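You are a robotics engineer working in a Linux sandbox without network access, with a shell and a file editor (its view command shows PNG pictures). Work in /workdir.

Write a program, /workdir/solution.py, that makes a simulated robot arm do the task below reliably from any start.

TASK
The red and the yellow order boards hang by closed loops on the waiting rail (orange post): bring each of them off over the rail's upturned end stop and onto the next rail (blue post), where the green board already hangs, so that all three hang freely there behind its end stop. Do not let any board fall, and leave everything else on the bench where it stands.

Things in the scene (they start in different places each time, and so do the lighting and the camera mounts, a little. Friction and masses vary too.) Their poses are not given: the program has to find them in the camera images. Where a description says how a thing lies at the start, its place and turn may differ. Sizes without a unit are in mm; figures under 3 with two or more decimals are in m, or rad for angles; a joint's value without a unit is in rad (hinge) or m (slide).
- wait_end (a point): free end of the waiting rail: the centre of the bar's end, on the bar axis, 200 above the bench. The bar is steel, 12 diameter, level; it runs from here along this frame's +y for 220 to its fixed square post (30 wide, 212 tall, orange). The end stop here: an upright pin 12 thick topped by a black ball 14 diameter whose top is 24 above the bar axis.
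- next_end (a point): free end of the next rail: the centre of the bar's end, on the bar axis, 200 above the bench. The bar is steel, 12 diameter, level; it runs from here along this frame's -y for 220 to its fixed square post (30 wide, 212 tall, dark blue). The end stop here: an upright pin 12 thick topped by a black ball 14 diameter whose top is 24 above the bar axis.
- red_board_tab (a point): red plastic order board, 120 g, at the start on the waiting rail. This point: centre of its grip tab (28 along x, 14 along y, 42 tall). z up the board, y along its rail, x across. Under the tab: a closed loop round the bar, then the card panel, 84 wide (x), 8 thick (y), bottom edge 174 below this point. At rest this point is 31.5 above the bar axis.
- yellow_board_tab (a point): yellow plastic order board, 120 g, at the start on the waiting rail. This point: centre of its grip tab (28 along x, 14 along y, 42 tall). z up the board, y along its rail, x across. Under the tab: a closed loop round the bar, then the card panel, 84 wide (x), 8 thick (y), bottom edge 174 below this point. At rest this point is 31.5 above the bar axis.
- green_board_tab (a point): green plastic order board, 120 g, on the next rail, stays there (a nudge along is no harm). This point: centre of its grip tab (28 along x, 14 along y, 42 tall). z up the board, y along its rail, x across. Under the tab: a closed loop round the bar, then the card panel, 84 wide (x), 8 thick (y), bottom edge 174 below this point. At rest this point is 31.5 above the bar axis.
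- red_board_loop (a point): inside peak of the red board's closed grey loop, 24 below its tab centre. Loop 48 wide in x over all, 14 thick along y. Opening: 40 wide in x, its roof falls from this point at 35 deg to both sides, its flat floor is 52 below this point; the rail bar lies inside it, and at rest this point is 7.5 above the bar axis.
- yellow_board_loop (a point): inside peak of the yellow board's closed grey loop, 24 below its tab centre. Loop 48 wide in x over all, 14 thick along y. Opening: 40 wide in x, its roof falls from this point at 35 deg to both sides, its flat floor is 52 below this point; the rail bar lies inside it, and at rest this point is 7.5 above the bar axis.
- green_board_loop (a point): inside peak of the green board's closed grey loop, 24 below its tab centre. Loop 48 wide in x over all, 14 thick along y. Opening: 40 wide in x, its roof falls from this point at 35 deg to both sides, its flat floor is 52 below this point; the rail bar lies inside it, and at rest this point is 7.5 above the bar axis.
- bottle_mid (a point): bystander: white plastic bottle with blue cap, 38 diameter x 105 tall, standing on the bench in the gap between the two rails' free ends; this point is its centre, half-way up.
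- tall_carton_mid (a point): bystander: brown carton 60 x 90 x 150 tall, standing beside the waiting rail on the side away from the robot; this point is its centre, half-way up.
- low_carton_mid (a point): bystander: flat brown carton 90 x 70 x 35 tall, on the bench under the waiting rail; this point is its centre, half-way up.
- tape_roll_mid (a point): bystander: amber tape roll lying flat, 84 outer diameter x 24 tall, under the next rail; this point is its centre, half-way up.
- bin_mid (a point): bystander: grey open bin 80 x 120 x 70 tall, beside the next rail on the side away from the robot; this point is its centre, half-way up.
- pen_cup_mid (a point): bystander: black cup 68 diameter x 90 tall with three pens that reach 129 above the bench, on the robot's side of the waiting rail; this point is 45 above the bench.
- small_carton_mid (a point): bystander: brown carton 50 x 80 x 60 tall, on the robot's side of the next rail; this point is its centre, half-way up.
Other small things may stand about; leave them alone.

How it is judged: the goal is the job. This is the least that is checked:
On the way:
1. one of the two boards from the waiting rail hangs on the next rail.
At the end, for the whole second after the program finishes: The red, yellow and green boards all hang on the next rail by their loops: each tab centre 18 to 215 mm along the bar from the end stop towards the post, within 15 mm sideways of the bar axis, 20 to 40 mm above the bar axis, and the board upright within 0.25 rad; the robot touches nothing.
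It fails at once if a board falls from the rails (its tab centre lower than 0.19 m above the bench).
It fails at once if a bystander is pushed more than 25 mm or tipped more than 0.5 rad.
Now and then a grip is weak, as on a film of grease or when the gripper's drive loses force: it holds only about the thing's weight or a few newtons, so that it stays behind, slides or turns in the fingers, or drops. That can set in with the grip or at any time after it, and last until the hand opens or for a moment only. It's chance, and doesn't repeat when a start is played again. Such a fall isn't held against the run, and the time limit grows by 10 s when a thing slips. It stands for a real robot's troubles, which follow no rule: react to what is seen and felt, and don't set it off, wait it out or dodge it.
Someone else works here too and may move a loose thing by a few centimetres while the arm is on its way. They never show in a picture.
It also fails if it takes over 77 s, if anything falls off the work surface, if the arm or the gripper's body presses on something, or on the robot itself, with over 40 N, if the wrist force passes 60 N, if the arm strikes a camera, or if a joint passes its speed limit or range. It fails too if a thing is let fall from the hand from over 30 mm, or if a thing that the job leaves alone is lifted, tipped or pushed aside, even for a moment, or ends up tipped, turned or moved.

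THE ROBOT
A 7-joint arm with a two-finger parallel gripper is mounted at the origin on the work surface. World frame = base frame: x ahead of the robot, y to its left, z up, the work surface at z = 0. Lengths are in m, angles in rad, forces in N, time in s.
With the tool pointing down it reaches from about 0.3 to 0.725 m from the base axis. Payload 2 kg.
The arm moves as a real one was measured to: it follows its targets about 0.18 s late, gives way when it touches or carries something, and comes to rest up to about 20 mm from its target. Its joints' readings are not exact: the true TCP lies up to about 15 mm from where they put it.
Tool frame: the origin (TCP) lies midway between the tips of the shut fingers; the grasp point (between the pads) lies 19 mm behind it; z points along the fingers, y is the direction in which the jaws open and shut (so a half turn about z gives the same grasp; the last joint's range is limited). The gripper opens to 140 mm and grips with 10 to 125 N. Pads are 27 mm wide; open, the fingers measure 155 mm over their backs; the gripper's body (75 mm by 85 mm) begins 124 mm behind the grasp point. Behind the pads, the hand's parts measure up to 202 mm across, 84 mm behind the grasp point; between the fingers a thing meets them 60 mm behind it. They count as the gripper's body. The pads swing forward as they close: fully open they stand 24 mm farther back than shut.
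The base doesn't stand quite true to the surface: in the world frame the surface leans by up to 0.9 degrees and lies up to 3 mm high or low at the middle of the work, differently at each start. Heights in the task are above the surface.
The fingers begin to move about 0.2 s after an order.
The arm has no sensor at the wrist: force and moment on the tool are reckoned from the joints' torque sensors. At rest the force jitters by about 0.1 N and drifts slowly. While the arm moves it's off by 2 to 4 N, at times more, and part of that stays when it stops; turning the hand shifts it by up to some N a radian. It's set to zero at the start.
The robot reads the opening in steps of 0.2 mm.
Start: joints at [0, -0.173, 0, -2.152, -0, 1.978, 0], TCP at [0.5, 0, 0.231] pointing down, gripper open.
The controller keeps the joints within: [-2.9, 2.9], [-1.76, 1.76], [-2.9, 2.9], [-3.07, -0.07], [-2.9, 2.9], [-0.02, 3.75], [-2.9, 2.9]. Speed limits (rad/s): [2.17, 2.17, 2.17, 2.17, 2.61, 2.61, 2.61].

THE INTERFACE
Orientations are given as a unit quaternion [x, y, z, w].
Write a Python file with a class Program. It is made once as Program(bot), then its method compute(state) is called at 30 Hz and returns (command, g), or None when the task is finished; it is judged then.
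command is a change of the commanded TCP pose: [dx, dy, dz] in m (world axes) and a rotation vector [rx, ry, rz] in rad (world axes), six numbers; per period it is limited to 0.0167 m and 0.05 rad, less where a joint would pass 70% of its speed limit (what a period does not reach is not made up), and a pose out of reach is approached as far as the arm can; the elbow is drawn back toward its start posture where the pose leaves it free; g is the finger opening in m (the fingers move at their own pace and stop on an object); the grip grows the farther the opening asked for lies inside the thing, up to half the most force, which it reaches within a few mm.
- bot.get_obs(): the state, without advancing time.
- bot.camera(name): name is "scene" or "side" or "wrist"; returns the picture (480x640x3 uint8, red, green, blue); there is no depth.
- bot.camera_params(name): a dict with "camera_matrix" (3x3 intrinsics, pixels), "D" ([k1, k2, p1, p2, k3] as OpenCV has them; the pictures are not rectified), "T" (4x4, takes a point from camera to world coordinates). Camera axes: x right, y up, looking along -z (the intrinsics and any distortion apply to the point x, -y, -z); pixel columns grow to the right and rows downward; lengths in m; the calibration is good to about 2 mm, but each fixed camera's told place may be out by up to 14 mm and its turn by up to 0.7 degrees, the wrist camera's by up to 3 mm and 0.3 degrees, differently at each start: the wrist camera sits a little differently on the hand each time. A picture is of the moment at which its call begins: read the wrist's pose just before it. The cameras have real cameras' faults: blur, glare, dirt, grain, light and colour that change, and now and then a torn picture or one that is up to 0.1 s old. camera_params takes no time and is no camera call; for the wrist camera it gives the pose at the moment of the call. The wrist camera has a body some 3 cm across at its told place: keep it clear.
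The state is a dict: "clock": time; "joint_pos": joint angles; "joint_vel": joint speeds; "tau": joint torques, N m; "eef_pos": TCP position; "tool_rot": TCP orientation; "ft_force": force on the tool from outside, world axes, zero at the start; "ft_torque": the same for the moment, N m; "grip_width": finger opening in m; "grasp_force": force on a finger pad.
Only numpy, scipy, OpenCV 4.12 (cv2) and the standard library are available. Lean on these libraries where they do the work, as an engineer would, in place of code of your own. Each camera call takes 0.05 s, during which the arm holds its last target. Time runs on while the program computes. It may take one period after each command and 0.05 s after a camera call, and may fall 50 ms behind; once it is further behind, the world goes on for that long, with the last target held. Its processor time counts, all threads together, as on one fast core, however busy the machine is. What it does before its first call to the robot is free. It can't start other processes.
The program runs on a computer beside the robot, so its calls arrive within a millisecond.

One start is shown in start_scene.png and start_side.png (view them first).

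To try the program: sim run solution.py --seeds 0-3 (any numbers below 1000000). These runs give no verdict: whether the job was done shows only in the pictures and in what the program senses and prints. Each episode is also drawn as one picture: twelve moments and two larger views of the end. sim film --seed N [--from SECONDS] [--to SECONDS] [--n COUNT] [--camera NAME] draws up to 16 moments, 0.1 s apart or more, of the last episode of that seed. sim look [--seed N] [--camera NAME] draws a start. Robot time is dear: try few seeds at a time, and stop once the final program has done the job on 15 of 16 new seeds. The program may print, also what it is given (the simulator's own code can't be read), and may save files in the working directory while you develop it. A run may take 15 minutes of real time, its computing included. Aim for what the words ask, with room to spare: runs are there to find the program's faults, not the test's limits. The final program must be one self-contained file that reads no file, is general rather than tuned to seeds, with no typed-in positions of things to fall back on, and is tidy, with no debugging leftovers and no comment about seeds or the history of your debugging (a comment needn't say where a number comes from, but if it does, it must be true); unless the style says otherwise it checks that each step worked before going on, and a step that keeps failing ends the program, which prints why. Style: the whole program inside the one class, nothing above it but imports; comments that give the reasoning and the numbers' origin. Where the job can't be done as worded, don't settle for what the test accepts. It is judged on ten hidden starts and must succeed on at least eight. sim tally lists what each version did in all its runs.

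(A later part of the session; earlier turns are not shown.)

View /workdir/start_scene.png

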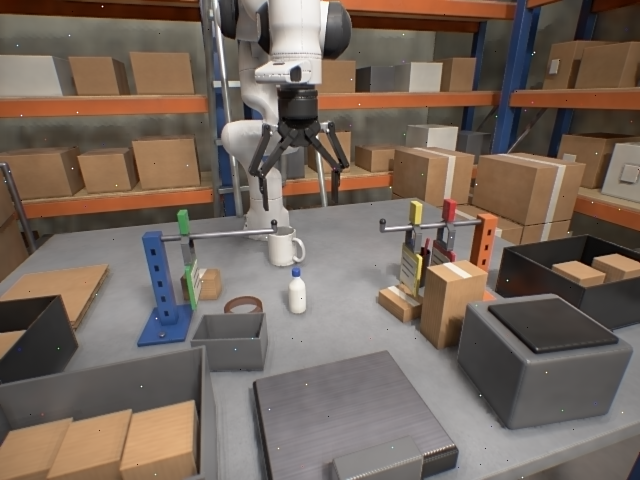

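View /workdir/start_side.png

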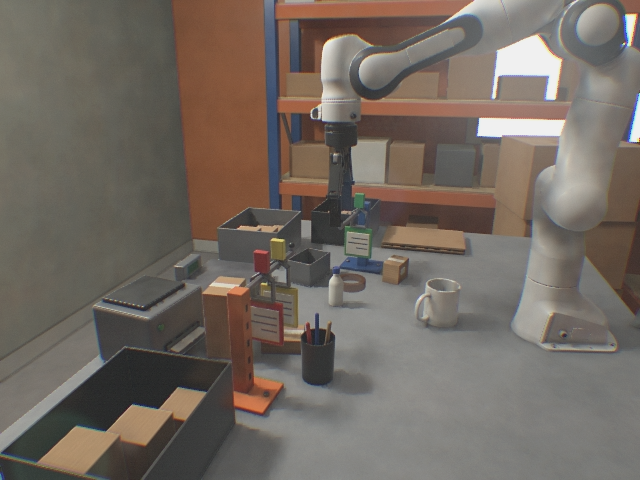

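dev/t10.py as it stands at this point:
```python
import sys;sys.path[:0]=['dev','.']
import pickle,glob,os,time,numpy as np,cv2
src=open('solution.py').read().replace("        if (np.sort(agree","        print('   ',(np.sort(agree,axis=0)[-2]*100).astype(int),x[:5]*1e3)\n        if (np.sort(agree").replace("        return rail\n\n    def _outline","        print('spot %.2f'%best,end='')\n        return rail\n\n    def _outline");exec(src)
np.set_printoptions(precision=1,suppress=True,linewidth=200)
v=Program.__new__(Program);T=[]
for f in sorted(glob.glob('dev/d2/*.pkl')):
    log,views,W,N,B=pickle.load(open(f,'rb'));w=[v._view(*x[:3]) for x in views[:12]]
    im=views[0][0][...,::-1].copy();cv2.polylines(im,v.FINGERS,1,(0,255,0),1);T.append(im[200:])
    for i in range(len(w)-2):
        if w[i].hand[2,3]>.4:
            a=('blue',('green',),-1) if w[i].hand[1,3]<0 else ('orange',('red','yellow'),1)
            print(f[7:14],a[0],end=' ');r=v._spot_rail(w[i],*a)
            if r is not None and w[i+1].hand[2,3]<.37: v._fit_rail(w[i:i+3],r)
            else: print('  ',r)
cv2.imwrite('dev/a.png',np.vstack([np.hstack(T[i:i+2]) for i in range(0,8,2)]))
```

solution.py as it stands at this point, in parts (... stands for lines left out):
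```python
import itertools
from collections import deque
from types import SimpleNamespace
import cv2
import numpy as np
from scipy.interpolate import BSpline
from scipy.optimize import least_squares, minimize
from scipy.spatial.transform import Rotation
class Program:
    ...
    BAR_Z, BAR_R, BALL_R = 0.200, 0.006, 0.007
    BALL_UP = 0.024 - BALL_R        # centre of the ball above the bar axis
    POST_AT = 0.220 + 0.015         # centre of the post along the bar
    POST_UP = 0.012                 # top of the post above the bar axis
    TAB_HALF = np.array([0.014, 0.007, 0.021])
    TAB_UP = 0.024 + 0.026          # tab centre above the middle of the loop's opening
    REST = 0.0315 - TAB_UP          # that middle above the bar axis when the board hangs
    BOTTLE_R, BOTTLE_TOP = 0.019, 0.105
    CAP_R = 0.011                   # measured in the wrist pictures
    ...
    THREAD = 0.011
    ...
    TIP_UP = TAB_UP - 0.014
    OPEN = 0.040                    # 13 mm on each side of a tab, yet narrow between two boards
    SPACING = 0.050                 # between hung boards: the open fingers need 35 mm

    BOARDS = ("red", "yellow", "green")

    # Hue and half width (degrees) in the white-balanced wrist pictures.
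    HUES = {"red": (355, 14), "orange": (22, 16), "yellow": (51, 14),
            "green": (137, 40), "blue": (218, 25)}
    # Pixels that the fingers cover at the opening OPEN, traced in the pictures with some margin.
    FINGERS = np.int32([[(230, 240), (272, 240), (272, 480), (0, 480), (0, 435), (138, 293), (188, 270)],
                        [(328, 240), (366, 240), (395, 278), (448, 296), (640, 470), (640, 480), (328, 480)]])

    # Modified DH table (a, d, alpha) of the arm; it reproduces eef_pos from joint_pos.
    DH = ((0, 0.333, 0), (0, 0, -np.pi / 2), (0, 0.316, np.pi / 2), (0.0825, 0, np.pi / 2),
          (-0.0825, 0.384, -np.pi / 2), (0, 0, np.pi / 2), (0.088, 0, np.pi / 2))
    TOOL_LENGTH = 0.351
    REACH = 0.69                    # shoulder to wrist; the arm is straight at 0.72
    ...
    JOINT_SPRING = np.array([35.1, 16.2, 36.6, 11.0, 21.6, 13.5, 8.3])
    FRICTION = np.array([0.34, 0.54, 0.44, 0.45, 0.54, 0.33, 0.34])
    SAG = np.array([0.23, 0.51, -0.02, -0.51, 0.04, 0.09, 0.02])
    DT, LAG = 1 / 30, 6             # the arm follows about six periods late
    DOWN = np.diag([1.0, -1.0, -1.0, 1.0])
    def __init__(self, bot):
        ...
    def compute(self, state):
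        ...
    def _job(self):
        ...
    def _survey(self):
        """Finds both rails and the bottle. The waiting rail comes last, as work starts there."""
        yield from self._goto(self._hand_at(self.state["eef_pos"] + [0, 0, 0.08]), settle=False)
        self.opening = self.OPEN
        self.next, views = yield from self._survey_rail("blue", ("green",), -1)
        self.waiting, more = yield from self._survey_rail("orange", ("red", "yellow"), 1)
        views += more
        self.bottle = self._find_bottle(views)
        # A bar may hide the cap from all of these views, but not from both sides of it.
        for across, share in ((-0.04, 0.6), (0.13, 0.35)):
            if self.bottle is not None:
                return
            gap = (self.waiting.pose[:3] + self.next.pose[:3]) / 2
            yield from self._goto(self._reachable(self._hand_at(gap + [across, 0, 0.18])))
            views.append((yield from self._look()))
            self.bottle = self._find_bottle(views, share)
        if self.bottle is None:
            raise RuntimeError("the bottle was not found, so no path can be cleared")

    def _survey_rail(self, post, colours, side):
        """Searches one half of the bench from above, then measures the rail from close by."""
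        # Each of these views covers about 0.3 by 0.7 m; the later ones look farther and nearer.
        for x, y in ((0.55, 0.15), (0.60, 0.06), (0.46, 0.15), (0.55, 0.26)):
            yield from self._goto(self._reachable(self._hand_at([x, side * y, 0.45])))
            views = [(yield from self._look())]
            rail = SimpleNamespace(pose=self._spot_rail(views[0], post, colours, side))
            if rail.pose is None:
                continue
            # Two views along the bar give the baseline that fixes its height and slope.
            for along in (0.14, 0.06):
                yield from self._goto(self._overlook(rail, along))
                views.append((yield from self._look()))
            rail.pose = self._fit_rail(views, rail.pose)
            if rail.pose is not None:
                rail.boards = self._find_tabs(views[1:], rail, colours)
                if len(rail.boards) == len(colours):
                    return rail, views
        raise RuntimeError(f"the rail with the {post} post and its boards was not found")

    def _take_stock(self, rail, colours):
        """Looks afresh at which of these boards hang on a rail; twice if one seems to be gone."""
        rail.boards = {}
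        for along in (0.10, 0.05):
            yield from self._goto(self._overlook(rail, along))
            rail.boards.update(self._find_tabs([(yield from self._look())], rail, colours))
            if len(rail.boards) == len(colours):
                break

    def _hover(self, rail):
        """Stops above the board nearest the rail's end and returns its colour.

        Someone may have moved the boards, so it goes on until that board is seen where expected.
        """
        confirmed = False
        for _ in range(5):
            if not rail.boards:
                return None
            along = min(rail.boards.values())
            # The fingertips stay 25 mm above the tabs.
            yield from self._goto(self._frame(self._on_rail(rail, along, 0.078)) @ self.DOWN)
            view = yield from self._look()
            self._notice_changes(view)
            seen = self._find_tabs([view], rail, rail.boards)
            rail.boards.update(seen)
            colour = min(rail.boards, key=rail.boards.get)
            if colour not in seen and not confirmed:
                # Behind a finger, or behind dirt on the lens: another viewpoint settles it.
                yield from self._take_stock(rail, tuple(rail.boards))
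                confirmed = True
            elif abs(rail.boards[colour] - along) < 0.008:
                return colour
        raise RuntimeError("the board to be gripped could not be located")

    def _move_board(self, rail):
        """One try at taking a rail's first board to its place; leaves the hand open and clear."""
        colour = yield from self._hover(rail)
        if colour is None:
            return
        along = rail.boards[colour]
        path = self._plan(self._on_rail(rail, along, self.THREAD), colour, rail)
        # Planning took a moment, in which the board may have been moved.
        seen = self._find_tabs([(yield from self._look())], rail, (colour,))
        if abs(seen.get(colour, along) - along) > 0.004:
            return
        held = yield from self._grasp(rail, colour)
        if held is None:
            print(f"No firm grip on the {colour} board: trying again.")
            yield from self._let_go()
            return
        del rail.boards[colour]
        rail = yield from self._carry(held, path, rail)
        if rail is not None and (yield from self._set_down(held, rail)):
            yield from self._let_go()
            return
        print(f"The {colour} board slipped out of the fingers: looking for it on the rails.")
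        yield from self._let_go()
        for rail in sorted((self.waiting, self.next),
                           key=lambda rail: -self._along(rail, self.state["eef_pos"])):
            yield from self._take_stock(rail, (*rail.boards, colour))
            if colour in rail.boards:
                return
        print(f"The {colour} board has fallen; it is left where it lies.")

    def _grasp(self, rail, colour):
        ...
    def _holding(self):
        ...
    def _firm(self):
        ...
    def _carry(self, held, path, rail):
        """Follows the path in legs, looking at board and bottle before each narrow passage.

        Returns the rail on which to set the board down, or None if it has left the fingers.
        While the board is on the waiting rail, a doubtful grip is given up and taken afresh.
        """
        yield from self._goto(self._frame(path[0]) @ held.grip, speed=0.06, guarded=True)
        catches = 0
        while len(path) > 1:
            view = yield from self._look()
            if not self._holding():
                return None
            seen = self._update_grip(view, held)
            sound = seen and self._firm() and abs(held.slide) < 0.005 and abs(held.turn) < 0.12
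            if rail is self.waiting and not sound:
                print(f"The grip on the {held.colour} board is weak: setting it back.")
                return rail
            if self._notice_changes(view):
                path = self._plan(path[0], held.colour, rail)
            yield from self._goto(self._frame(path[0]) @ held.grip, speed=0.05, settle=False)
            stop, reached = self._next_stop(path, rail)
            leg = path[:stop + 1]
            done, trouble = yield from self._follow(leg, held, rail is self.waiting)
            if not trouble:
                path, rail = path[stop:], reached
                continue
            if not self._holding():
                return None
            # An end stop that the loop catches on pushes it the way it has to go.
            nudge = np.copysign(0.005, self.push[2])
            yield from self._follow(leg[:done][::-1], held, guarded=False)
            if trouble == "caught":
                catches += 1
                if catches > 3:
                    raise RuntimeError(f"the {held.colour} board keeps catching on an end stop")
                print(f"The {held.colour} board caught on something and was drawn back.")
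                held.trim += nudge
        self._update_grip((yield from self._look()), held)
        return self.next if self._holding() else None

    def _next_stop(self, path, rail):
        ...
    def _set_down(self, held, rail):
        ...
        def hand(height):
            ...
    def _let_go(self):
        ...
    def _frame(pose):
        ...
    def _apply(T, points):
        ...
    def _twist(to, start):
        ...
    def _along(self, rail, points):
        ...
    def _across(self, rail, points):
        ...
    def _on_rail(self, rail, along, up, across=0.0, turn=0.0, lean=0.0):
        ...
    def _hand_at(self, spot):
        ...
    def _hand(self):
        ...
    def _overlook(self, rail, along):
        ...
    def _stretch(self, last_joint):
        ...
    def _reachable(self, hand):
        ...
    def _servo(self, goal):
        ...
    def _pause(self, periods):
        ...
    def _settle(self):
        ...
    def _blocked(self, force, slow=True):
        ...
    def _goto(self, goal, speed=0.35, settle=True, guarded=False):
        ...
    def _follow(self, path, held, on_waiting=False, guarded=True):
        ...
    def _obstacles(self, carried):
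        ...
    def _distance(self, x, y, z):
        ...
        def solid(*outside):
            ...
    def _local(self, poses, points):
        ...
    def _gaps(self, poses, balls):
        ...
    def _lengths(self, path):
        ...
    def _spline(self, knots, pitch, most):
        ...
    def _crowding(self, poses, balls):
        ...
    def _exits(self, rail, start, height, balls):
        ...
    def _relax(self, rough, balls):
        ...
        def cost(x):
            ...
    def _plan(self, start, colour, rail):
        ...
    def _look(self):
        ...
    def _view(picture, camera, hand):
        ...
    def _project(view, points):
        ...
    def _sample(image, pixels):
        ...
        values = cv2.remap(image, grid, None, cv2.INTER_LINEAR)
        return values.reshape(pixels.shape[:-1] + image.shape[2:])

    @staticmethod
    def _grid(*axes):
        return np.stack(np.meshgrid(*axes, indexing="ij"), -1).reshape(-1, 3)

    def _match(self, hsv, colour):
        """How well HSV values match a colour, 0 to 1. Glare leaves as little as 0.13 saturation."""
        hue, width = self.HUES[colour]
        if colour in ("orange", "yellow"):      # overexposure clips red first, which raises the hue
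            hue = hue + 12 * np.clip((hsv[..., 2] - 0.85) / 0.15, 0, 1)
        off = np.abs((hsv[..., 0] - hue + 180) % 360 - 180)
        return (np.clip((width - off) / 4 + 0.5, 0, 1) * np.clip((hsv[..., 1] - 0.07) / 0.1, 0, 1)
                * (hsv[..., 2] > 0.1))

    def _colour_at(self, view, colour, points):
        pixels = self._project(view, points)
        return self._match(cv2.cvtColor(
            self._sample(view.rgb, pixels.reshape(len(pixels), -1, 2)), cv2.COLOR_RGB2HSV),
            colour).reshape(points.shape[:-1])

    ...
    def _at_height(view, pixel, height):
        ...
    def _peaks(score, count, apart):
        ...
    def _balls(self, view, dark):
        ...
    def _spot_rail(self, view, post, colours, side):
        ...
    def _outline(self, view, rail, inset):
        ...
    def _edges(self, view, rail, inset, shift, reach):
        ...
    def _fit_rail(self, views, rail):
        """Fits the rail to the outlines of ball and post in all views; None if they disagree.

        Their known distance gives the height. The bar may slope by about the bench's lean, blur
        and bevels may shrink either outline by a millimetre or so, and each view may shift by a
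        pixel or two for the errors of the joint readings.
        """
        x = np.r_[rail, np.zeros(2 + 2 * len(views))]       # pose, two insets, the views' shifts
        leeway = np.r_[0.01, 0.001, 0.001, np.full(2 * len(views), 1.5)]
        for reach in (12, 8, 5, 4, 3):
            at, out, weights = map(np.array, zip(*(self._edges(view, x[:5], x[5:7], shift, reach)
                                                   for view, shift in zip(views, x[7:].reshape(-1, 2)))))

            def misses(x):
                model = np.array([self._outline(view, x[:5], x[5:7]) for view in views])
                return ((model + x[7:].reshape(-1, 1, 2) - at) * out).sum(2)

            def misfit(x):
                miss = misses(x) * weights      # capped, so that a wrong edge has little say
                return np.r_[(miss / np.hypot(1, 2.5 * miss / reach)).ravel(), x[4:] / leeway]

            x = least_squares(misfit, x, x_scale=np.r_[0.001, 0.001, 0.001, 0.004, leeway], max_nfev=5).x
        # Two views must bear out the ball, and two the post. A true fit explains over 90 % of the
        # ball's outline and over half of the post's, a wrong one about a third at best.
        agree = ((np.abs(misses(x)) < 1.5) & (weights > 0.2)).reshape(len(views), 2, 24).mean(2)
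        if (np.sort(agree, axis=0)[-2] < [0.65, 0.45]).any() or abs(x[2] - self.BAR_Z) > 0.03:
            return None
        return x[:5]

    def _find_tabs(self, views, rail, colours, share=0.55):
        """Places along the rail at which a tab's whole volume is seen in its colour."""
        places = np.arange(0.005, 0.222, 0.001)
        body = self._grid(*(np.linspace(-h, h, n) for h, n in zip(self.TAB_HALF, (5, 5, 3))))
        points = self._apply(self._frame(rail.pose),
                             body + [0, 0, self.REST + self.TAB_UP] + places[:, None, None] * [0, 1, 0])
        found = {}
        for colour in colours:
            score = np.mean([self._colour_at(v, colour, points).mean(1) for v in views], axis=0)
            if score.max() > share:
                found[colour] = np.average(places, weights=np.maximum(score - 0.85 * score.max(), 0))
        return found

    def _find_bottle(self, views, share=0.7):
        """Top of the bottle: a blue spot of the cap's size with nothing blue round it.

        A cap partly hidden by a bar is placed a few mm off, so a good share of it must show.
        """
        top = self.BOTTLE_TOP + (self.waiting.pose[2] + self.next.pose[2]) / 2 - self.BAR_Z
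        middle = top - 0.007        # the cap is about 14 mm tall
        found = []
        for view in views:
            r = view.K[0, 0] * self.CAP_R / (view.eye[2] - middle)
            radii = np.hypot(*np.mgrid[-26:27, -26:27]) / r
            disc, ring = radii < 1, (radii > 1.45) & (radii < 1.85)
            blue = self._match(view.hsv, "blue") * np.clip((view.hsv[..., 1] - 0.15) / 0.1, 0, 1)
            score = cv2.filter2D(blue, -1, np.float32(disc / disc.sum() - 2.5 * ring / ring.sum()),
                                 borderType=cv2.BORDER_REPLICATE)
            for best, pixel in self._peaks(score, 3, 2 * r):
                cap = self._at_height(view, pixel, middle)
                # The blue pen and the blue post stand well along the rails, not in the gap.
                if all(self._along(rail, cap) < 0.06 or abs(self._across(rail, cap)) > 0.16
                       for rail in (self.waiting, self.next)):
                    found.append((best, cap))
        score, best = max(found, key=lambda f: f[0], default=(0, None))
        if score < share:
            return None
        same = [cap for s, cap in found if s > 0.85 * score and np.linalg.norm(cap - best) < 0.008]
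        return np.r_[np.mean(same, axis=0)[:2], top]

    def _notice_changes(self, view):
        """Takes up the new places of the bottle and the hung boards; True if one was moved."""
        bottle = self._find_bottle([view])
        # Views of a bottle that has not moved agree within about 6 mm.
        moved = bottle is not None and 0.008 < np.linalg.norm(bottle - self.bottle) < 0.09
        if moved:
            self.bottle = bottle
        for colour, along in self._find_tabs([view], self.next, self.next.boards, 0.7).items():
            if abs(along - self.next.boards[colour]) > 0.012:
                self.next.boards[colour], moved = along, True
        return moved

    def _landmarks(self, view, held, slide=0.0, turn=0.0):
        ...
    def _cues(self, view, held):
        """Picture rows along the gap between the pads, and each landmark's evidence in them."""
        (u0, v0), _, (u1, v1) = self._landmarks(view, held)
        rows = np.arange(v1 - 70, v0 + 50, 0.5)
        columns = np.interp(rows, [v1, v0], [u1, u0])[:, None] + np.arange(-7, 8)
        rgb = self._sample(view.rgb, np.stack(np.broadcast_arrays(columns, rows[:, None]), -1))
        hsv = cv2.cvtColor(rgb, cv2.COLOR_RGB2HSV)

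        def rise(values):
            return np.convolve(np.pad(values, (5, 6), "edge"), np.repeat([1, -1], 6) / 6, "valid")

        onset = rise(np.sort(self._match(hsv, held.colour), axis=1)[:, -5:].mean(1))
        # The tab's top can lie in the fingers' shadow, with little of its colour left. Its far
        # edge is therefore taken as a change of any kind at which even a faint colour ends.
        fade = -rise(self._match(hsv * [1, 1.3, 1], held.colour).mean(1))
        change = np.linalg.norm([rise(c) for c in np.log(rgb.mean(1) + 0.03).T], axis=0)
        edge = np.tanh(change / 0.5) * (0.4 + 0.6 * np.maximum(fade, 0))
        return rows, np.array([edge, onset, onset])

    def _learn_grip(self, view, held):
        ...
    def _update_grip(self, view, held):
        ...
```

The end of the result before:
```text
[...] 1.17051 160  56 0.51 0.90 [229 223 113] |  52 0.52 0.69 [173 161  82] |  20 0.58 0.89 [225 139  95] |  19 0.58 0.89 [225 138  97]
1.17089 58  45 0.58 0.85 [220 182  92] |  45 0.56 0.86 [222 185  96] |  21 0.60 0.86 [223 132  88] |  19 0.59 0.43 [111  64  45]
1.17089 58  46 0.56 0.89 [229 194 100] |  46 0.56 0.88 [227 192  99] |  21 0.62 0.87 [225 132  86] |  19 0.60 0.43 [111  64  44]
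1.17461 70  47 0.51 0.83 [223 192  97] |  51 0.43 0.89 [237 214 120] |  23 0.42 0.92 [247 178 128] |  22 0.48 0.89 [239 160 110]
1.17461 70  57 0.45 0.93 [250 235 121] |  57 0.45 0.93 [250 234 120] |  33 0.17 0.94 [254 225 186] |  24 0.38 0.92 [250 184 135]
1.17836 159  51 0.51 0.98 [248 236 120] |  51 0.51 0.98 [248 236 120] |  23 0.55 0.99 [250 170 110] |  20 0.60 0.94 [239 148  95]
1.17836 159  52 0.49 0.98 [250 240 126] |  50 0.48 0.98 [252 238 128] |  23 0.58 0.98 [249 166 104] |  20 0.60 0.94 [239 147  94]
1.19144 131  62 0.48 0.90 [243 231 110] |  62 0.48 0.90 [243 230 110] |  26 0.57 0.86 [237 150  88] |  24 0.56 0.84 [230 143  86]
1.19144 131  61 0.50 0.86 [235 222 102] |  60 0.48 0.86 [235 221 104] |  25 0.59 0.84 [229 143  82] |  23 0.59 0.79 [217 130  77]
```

```bash
cd /workdir && python3 - <<'E'
s=open('solution.py').read()
def rep(a,b):
    global s
    assert a in s,a
    s=s.replace(a,b)
rep("def _match(self, hsv, colour):","def _match(self, view, hsv, colour):")
rep('''        if colour in ("orange", "yellow"):      # overexposure clips red first, which raises the hue
            hue = hue + 12 * np.clip((hsv[..., 2] - 0.85) / 0.15, 0, 1)
''','''        if colour in ("orange", "yellow"):
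            # With the bench brighter than 0.72 their red channel clips, which raises their hue.
            hue += 12 * np.clip((view.level - 0.72) / 0.15, 0, 1)
''')
rep('"orange": (22, 16), "yellow": (51, 14)','"orange": (24, 18), "yellow": (54, 17)')
rep('''        pixels = self._project(view, points)
        return self._match(cv2.cvtColor(
            self._sample(view.rgb, pixels.reshape(len(pixels), -1, 2)), cv2.COLOR_RGB2HSV),
            colour).reshape(points.shape[:-1])
''','''        """The match at a table (rows, columns, 3) of world points."""
        rgb = self._sample(view.rgb, self._project(view, points))
        return self._match(view, cv2.cvtColor(rgb, cv2.COLOR_RGB2HSV), colour)
''')
rep('self._match(view.hsv, "blue")','self._match(view, view.hsv, "blue")')
rep('self._match(hsv, held.colour)','self._match(view, hsv, held.colour)')
rep('self._match(hsv * [1, 1.3, 1]','self._match(view, hsv * [1, 1.3, 1]')
rep("def _find_tabs(self, views,","def _find_tabs(self, view,")
rep('''            score = np.mean([self._colour_at(v, colour, points).mean(1) for v in views], axis=0)
            if score.max() > share:
                found[colour] = np.average(places, weights=np.maximum(score - 0.85 * score.max(), 0))
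''','''            score = self._colour_at(view, colour, points).mean(1)
            if score.max() > share:
                near = np.abs(places - places[score.argmax()]) < 0.012
                found[colour] = np.average(places, weights=near * np.maximum(score - 0.85 * score.max(), 0))
''')
rep("np.arange(0.005, 0.222, 0.001)","np.arange(0.005, 0.210, 0.001)")
s=s.replace("_find_tabs([view],","_find_tabs(view,").replace("_find_tabs([(yield from self._look())],","_find_tabs((yield from self._look()),")
rep('''                rail.boards = self._find_tabs(views[1:], rail, colours)
                if len(rail.boards) == len(colours):
                    return rail, views
        raise RuntimeError(f"the rail with the {post} post and its boards was not found")
''','''                rail.boards = {**self._find_tabs(views[2], rail, colours),
                               **self._find_tabs(views[1], rail, colours)}
                if len(rail.boards) < len(colours):
                    yield from self._take_stock(rail, colours)
                return rail, views
        raise RuntimeError(f"the rail with the {post} post was not found")
''')
rep('''        views += more
''','''        if len(self.waiting.boards) < 2:
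            raise RuntimeError("the two boards were not both seen on the waiting rail")
        views += more
''')
rep("for along in (0.10, 0.05):","for along in (0.10, 0.18):")
open('solution.py','w').write(s)
w=open('dev/wrap.py').read()
open('dev/wrap.py','w').write(w)
E
cat > dev/t12.py <<'E'
import sys;sys.path[:0]=['dev','.']
import pickle,glob,os,time,numpy as np,cv2
from types import SimpleNamespace as NS
src=open('solution.py').read().replace("        if (np.sort(agree","        self.ag=(np.sort(agree,axis=0)[-2]*100).astype(int)\n        if (np.sort(agree").replace("        return rail\n\n    def _outline","        self.sp=best\n        return rail\n\n    def _outline").replace("            if score.max() > share:","            self.ts.append('%s%.0f:%.2f/%.2f'%(colour[0],places[score.argmax()]*1e3,score.max(),score[abs(places-places[score.argmax()])>.03].max()))\n            if score.max() > share:").replace("        if score < share:","        self.bs=score\n        if score < share:");exec(src)
np.set_printoptions(precision=0,suppress=True,linewidth=200)
v=Program.__new__(Program)
for f in sorted(glob.glob('dev/d2/*.pkl'),key=os.path.getmtime):
    log,views,W,N,B=pickle.load(open(f,'rb'));w=[v._view(*x[:3]) for x in views[:12]];R={};txt='%s L%.2f'%(f[7:14],w[0].level)
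    for i in range(len(w)-2):
        if w[i].hand[2,3]>.4 and w[i+1].hand[2,3]<.37:
            a=('blue',('green',),-1) if w[i].hand[1,3]<0 else ('orange',('red','yellow'),1)
            if a[2] in R: continue
            r=v._spot_rail(w[i],*a)
            if r is None: txt+=' nospot';continue
            r=v._fit_rail(w[i:i+3],r);txt+=' | %.2f %s '%(v.sp,v.ag)
            if r is None: continue
            R[a[2]]=NS(pose=r);v.ts=[]
            for u in w[i+1:i+3]: v._find_tabs(u,R[a[2]],a[1])
            txt+='z%.0f '%(r[2]*1e3)+' '.join(v.ts)
    if len(R)==2: v.waiting,v.next=R[1],R[-1];v._find_bottle(w[:7]);txt+=' B%.2f'%v.bs
    print(txt)
E
cat solution.py dev/wrap.py > dev/survey.py; cat >> dev/survey.py <<'E'

_W=Program
class Program(_W):
    def _job(s): yield from s._survey()
E
python3 dev/t12.py
```

```text
1.15918 L0.94 | 0.65 [95 87] z208 g176:0.73/0.00 g170:0.77/0.08 | 0.69 [100  58] z207 r143:0.90/0.01 y70:0.93/0.00 r140:0.79/0.03 y70:0.86/0.12 B0.87
1.17051 L0.45 | 0.97 [100 100] z206 g174:0.94/0.21 g176:0.91/0.16 | 0.90 [100 100] z207 r57:0.97/0.10 y159:0.96/0.01 r57:0.90/0.03 y157:0.81/0.15 B0.96
1.17461 L0.58 | 0.85 [100  95] z201 g173:0.81/0.00 g173:0.82/0.13 | 0.42 [100  95] z206 r153:0.92/0.19 y70:0.90/0.08 r153:0.67/0.29 y69:0.88/0.00 B0.89
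1.17089 L0.52 | 1.48 [100  95] z200 g167:0.86/0.00 g169:0.82/0.12 | 1.79 [100  95] z206 r152:0.96/0.03 y59:0.84/0.08 r153:0.78/0.07 y58:0.94/0.06 B0.92
1.16932 L0.47 | 1.25 [100  91] z200 g167:0.86/0.00 g166:0.87/0.08 | 1.00 [100 100] z207 r165:0.95/0.10 y78:0.93/0.02 r162:0.80/0.08 y77:0.96/0.00 B0.96
1.16751 L0.65 | 0.67 [100  87] z210 g180:0.81/0.00 g176:0.84/0.10 | 0.88 [100  95] z212 r61:0.73/0.13 y160:0.83/0.01 r64:0.86/0.03 y157:0.80/0.12 B0.94
1.14814 L0.50 | 1.37 [95 91] z203 g167:0.92/0.10 g168:0.83/0.14 | 1.56 [100 100] z211 r63:0.83/0.03 y146:0.97/0.10 r66:0.84/0.00 y145:0.86/0.09 B0.95
1.17836 L0.58 | 1.82 [100  95] z206 g180:0.84/0.00 g180:0.80/0.08 | 0.87 [100 100] z207 r68:0.89/0.12 y159:0.97/0.00 r67:0.90/0.09 y160:0.82/0.11 B0.93
1.18650 L0.46 | 1.56 [ 95 100] z199 g182:0.70/0.00 g185:0.61/0.07
1.19144 L0.61 | 1.53 [100  83] z201 g179:0.80/0.00 g176:0.84/0.09 nospot nospot | 1.06 [100 100] z205 r78:0.86/0.00 y131:0.94/0.00 r78:0.90/0.00 y132:0.87/0.01 B0.97
1.16071 L0.65 | 1.04 [100  91] z203 g176:0.84/0.00 g177:0.85/0.16 | 0.71 [100  83] z212 r74:0.90/0.20 y134:0.92/0.00 r73:0.90/0.16 y135:0.57/0.00 B0.97
```

```bash
cd /workdir && python3 - <<'E'
s=open('solution.py').read()
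s=s.replace("colours, share=0.55):","colours, share=0.45):").replace('''        """Places along the rail at which a tab's whole volume is seen in its colour."""
''','''        """Places along the rail at which a tab's whole volume is seen in its colour.

        A tab shows its colour in 55 to 95 % of that volume, any other place in up to 30 %.
        """
''')
open('solution.py','w').write(s)
E
cat solution.py dev/wrap.py > dev/survey.py; cat >> dev/survey.py <<'E'

_W=Program
class Program(_W):
    def _job(s): yield from s._survey()
E
sim run dev/survey.py --seeds 400-411 | grep -E "^seed.*(ran|stop)|Stop|None|Trace|tag" | paste - - ; python3 dev/t12.py | tail -12
```

```text
seed 400: ran (12.0 s, 0.33 s of it while the program computed)	    tag 1.19867
seed 401: ran (12.09 s, 0.33 s of it while the program computed)	    tag 1.18872
seed 402: ran (12.75 s, 0.35 s of it while the program computed)	    tag 1.16702
seed 403: ran (12.35 s, 0.32 s of it while the program computed)	    tag 1.15990
seed 404: ran (12.57 s, 0.31 s of it while the program computed)	    tag 1.14924
seed 405: ran (12.61 s, 0.38 s of it while the program computed)	    tag 1.15615
seed 406: ran (12.43 s, 0.27 s of it while the program computed)	    tag 1.17194
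seed 407: ran (12.7 s, 0.2 s of it while the program computed)	    tag 1.15654
seed 408: ran (12.2 s, 0.33 s of it while the program computed)	    tag 1.16036
seed 409: ran (13.42 s, 0.42 s of it while the program computed)	    tag 1.18790
seed 410: ran (13.47 s, 0.33 s of it while the program computed)	    tag 1.15630
seed 411: ran (12.42 s, 0.28 s of it while the program computed)	    tag 1.17941
1.15990 L0.54 | 1.65 [95 79] z205 g174:0.82/0.00 g170:0.81/0.06 | 1.32 [ 91 100] z205 r161:0.98/0.04 y54:0.63/0.05 r159:0.88/0.16 y59:0.83/0.00 B0.88
1.19867 L0.75 | 1.06 [95 79] z208 g183:0.73/0.00 g179:0.55/0.06 | 0.99 [ 95 100] z209 r132:0.89/0.04 y64:0.67/0.31 r132:0.88/0.06 y68:0.93/0.19 B0.82
1.18872 L0.49 | 1.39 [100  95] z203 g173:0.81/0.00 g169:0.75/0.10 | 1.02 [100 100] z207 r133:0.93/0.05 y72:0.83/0.31 r132:0.89/0.03 y74:0.97/0.03 B0.88
1.16702 L0.50 | 1.37 [100  91] z206 g174:0.81/0.00 g170:0.81/0.09 | 1.01 [100 100] z205 r139:0.96/0.06 y68:0.92/0.02 r137:0.84/0.08 y69:0.90/0.00 B0.96
1.14924 L0.81 | 1.23 [100  91] z202 g173:0.82/0.00 g173:0.83/0.11 | 0.92 [100  70] z206 r153:0.91/0.03 y59:0.91/0.05 r153:0.68/0.03 y59:0.91/0.01 B0.96
1.15615 L0.52 | 1.49 [100  91] z203 g182:0.77/0.00 g183:0.81/0.08 | 1.08 [95 91] z205 r53:0.79/0.06 y144:0.90/0.00 r55:0.87/0.01 y143:0.76/0.04 B0.93
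1.17194 L0.53 | 1.34 [95 87] z205 g164:0.78/0.00 g161:0.80/0.06 | 1.37 [ 91 100] z208 r142:0.94/0.09 y61:0.87/0.02 r143:0.82/0.05 y59:0.93/0.00 B0.94
1.15654 L0.62 | 1.40 [100  83] z205 g163:0.82/0.00 g160:0.76/0.06 | 1.15 [100 100] z205 r153:0.96/0.08 y62:0.80/0.06 r151:0.86/0.11 y65:0.92/0.01 B0.93
1.16036 L0.48 | 1.31 [100  79] z201 g171:0.79/0.00 g167:0.77/0.10 | 1.26 [100 100] z206 r58:0.82/0.06 y139:0.93/0.02 r60:0.87/0.04 y136:0.86/0.04 B0.93
1.18790 L0.61 | 1.40 [100  91] z203 g166:0.82/0.00 g163:0.81/0.07 | 1.09 [100  95] z207 r151:0.94/0.12 y77:0.91/0.02 r152:0.84/0.12 y77:0.96/0.01 B0.94
1.15630 L0.50 | 1.34 [100  95] z202 g163:0.89/0.02 g163:0.87/0.14 | 0.85 [100 100] z210 r70:0.91/0.01 y134:0.97/0.04 r68:0.89/0.01 y136:0.85/0.03 B0.94
1.17941 L0.71 | 1.18 [100  87] z207 g179:0.80/0.00 g177:0.82/0.06 | 1.18 [95 83] z206 r72:0.84/0.00 y152:0.95/0.05 r73:0.86/0.00 y151:0.86/0.12 B0.92
```

```bash
cd /workdir && sed -i 's/in 55 to 95 % of that volume, any other place in up to 30 %/in over half of that volume, any other place in under a third/' solution.py && sim run solution.py --seeds 500-503
```

```bash
cd /workdir && sim run solution.py --seeds 504-507
```

```text
seed 500: ran (50.77 s, 0.47 s of it while the program computed)
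  peaks (forces smoothed over 0.04 s; joint_speed as a share of its limit): {'wrist_N': 5.51, 'joint_speed': 0.51}
  printed:
    All three boards hang on the next rail: red at 61 mm, yellow at 122 mm, green at 179 mm
seed 501: ran (51.28 s, 0.51 s of it while the program computed)
  peaks (forces smoothed over 0.04 s; joint_speed as a share of its limit): {'wrist_N': 4.59, 'joint_speed': 0.51}
  printed:
    All three boards hang on the next rail: red at 63 mm, yellow at 124 mm, green at 173 mm
seed 502: ran (49.84 s, 0.47 s of it while the program computed)
  peaks (forces smoothed over 0.04 s; joint_speed as a share of its limit): {'wrist_N': 5.15, 'joint_speed': 0.51}
  printed:
    All three boards hang on the next rail: red at 123 mm, yellow at 63 mm, green at 179 mm
seed 503: ran (59.89 s, 0.86 s of it while the program computed)
  peaks (forces smoothed over 0.04 s; joint_speed as a share of its limit): {'wrist_N': 5.59, 'joint_speed': 0.51}
  printed:
    All three boards hang on the next rail: red at 62 mm, yellow at 123 mm, green at 181 mm
seed 500 drawn, picture: /workdir/pics/film_58_500.png
seed 501 drawn, picture: /workdir/pics/film_58_501.png
seed 502 drawn, picture: /workdir/pics/film_58_502.png
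seed 503 drawn, picture: /workdir/pics/film_58_503.png
4 run
```

```text
seed 504: ran (51.83 s, 0.33 s of it while the program computed)
  peaks (forces smoothed over 0.04 s; joint_speed as a share of its limit): {'wrist_N': 4.38, 'joint_speed': 0.51}
  printed:
    All three boards hang on the next rail: red at 127 mm, yellow at 65 mm, green at 181 mm
seed 505: ran (50.67 s, 0.47 s of it while the program computed)
  peaks (forces smoothed over 0.04 s; joint_speed as a share of its limit): {'wrist_N': 3.92, 'joint_speed': 0.51}
  printed:
    All three boards hang on the next rail: red at 60 mm, yellow at 121 mm, green at 174 mm
seed 506: ran (53.34 s, 0.46 s of it while the program computed)
  peaks (forces smoothed over 0.04 s; joint_speed as a share of its limit): {'wrist_N': 4.31, 'joint_speed': 0.51}
  printed:
    All three boards hang on the next rail: red at 62 mm, yellow at 118 mm, green at 164 mm
seed 507: ran (50.08 s, 0.61 s of it while the program computed)
  peaks (forces smoothed over 0.04 s; joint_speed as a share of its limit): {'wrist_N': 4.56, 'joint_speed': 0.51}
  printed:
    All three boards hang on the next rail: red at 124 mm, yellow at 63 mm, green at 175 mm
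seed 504 drawn, picture: /workdir/pics/film_62_504.png
seed 505 drawn, picture: /workdir/pics/film_62_505.png
seed 506 drawn, picture: /workdir/pics/film_62_506.png
seed 507 drawn, picture: /workdir/pics/film_62_507.png
4 run
```

```bash
cd /workdir && sim run solution.py --seeds 508-511; sim run solution.py --seeds 512-515
```

```text
seed 508: ran (51.09 s, 0.64 s of it while the program computed)
  peaks (forces smoothed over 0.04 s; joint_speed as a share of its limit): {'wrist_N': 5.51, 'joint_speed': 0.51}
  printed:
    All three boards hang on the next rail: red at 61 mm, yellow at 123 mm, green at 176 mm
seed 509: ran (62.1 s, 0.52 s of it while the program computed)
  peaks (forces smoothed over 0.04 s; joint_speed as a share of its limit): {'wrist_N': 4.7, 'joint_speed': 0.51}
  printed:
    The grip on the red board is weak: setting it back.
    All three boards hang on the next rail: red at 65 mm, yellow at 118 mm, green at 163 mm
seed 510: ran (51.87 s, 0.5 s of it while the program computed)
  peaks (forces smoothed over 0.04 s; joint_speed as a share of its limit): {'wrist_N': 4.51, 'joint_speed': 0.51}
  printed:
    All three boards hang on the next rail: red at 121 mm, yellow at 60 mm, green at 175 mm
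seed 511: ran (51.65 s, 0.65 s of it while the program computed)
  peaks (forces smoothed over 0.04 s; joint_speed as a share of its limit): {'wrist_N': 5.61, 'joint_speed': 0.51}
  printed:
    All three boards hang on the next rail: red at 124 mm, yellow at 63 mm, green at 174 mm
seed 508 drawn, picture: /workdir/pics/film_66_508.png
seed 509 drawn, picture: /workdir/pics/film_66_509.png
seed 510 drawn, picture: /workdir/pics/film_66_510.png
seed 511 drawn, picture: /workdir/pics/film_66_511.png
4 run
seed 512: ran (49.99 s, 0.39 s of it while the program computed)
  peaks (forces smoothed over 0.04 s; joint_speed as a share of its limit): {'wrist_N': 5.28, 'joint_speed': 0.52}
  printed:
    All three boards hang on the next rail: red at 62 mm, yellow at 122 mm, green at 173 mm
seed 513: ran (53.28 s, 0.81 s of it while the program computed)
  peaks (forces smoothed over 0.04 s; joint_speed as a share of its limit): {'wrist_N': 4.85, 'joint_speed': 0.51}
  printed:
    All three boards hang on the next rail: red at 124 mm, yellow at 63 mm, green at 178 mm
seed 514: ran (51.37 s, 0.53 s of it while the program computed)
  peaks (forces smoothed over 0.04 s; joint_speed as a share of its limit): {'wrist_N': 4.6, 'joint_speed': 0.51}
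  printed:
    All three boards hang on the next rail: red at 123 mm, yellow at 63 mm, green at 177 mm
seed 515: ran (51.7 s, 0.58 s of it while the program computed)
  peaks (forces smoothed over 0.04 s; joint_speed as a share of its limit): {'wrist_N': 4.88, 'joint_speed': 0.51}
  printed:
    All three boards hang on the next rail: red at 61 mm, yellow at 122 mm, green at 178 mm
seed 512 drawn, picture: /workdir/pics/film_70_512.png
seed 513 drawn, picture: /workdir/pics/film_70_513.png
seed 514 drawn, picture: /workdir/pics/film_70_514.png
seed 515 drawn, picture: /workdir/pics/film_70_515.png
4 run
```

```bash
cd /workdir && python3 - <<'E'
import cv2,glob,numpy as np
A=[];B=[]
for s in range(500,516):
    im=cv2.imread(glob.glob('pics/film_*_%d.png'%s)[0])
    a=im[675+60:675+300,60:540].copy();a=cv2.resize(a,(400,200));cv2.putText(a,str(s),(2,16),0,.6,(0,255,255),2);A.append(a)
    f,l=im[85:175,60:240],im[450+85:450+175,900+60:900+240]
    b=cv2.resize(np.vstack([f,l]),None,fx=2.2,fy=2.2,interpolation=cv2.INTER_CUBIC);cv2.putText(b,str(s),(2,16),0,.6,(0,255,255),2);B.append(b)
g=lambda T:np.vstack([np.hstack(T[i:i+4]) for i in range(0,16,4)])
cv2.imwrite('dev/a.png',g(A));cv2.imwrite('dev/b.png',g(B))
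E
sim tally | tail -25; grep -nE "seed|debug|open\(|pickle" solution.py; python3 -m pyflakes solution.py 2>&1 | head; wc -l solution.py
```

View /workdir/dev/a.png

View /workdir/dev/b.png

```text
versions 1-5: 14 runs
version 6, dev/dbg.py: 4 runs, on seeds 2-3,5-6; peak wrist force 5 N, highest fall 0 mm, largest shift of a thing to be left alone 0 mm
version 7, dev/dbgA.py: 1 runs, on seeds 7; peak wrist force 7 N, highest fall 6 mm, largest shift of a thing to be left alone 0 mm
version 8, dev/dbgB.py: 1 runs, on seeds 4; peak wrist force 11 N, highest fall 0 mm, largest shift of a thing to be left alone 0 mm
version 9, dev/dbgB.py: 1 runs, on seeds 4; peak wrist force 8 N, highest fall 8 mm, largest shift of a thing to be left alone 0 mm
version 10, solution.py: 4 runs, on seeds 100-103; peak wrist force 6 N, highest fall 0 mm, largest shift of a thing to be left alone 0 mm
version 11, dev/dbg.py: 1 runs, on seeds 102; peak wrist force 2 N, highest fall 0 mm, largest shift of a thing to be left alone 0 mm
version 12, solution.py: 5 runs, on seeds 102,200-203; peak wrist force 9 N, highest fall 0 mm, largest shift of a thing to be left alone 0 mm
version 13, dev/dbg.py: 1 runs, on seeds 201; peak wrist force 6 N, highest fall 0 mm, largest shift of a thing to be left alone 0 mm
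version 14, solution.py: 9 runs, on seeds 201,300-307; peak wrist force 7 N, highest fall 0 mm, largest shift of a thing to be left alone 0 mm
version 15, dev/survey.py: 1 runs, on seeds 306; peak wrist force 2 N, highest fall 0 mm, largest shift of a thing to be left alone 0 mm
version 16, dev/survey.py: 12 runs, on seeds 400-411; peak wrist force 2 N, highest fall 0 mm, largest shift of a thing to be left alone 0 mm
version 17, solution.py as it stands: 16 runs, on seeds 500-515; peak wrist force 6 N, highest fall 0 mm, largest shift of a thing to be left alone 0 mm
957 solution.py
```

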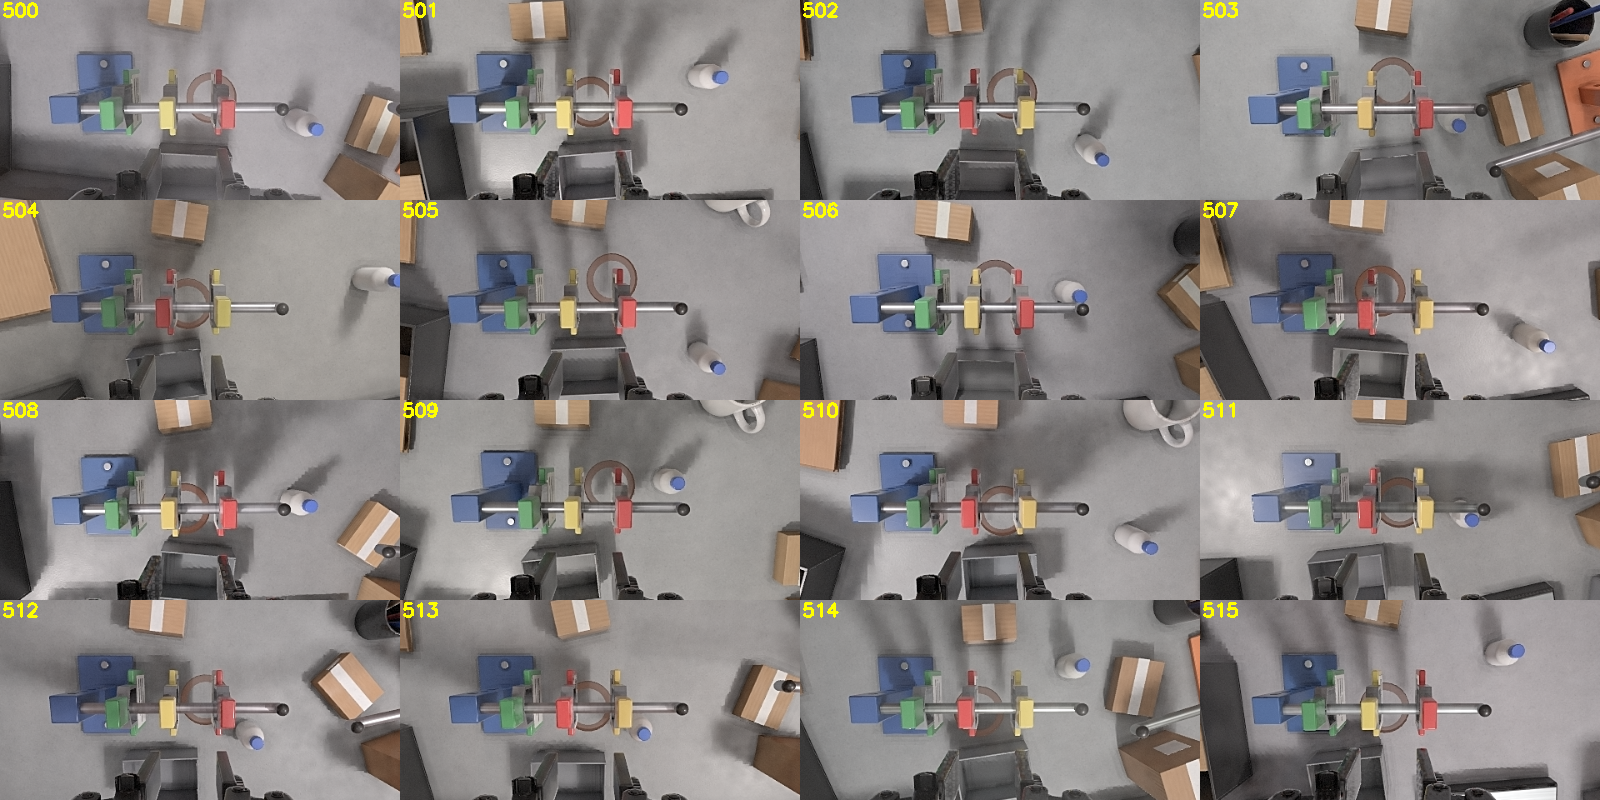

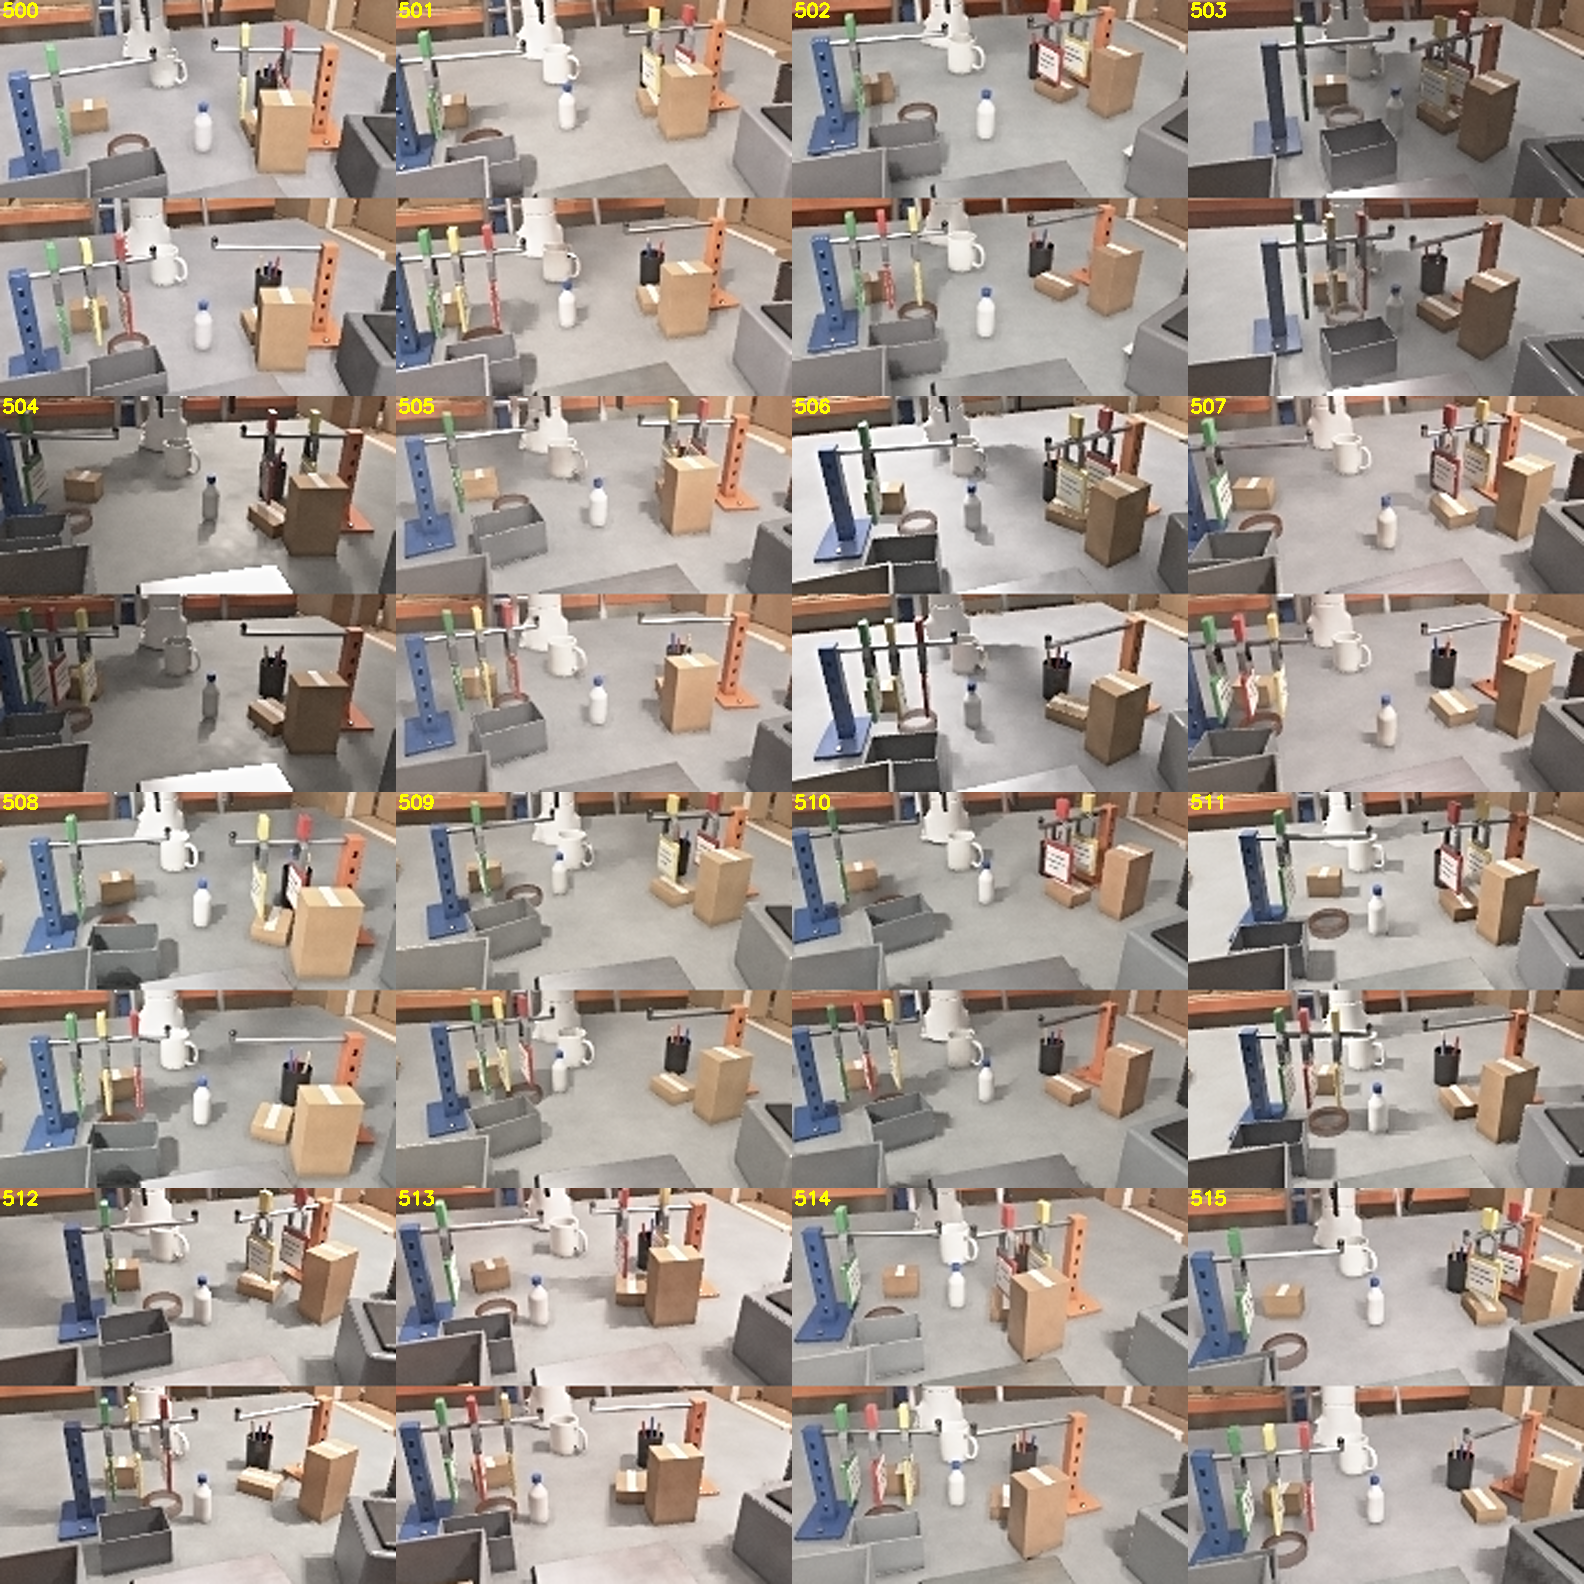

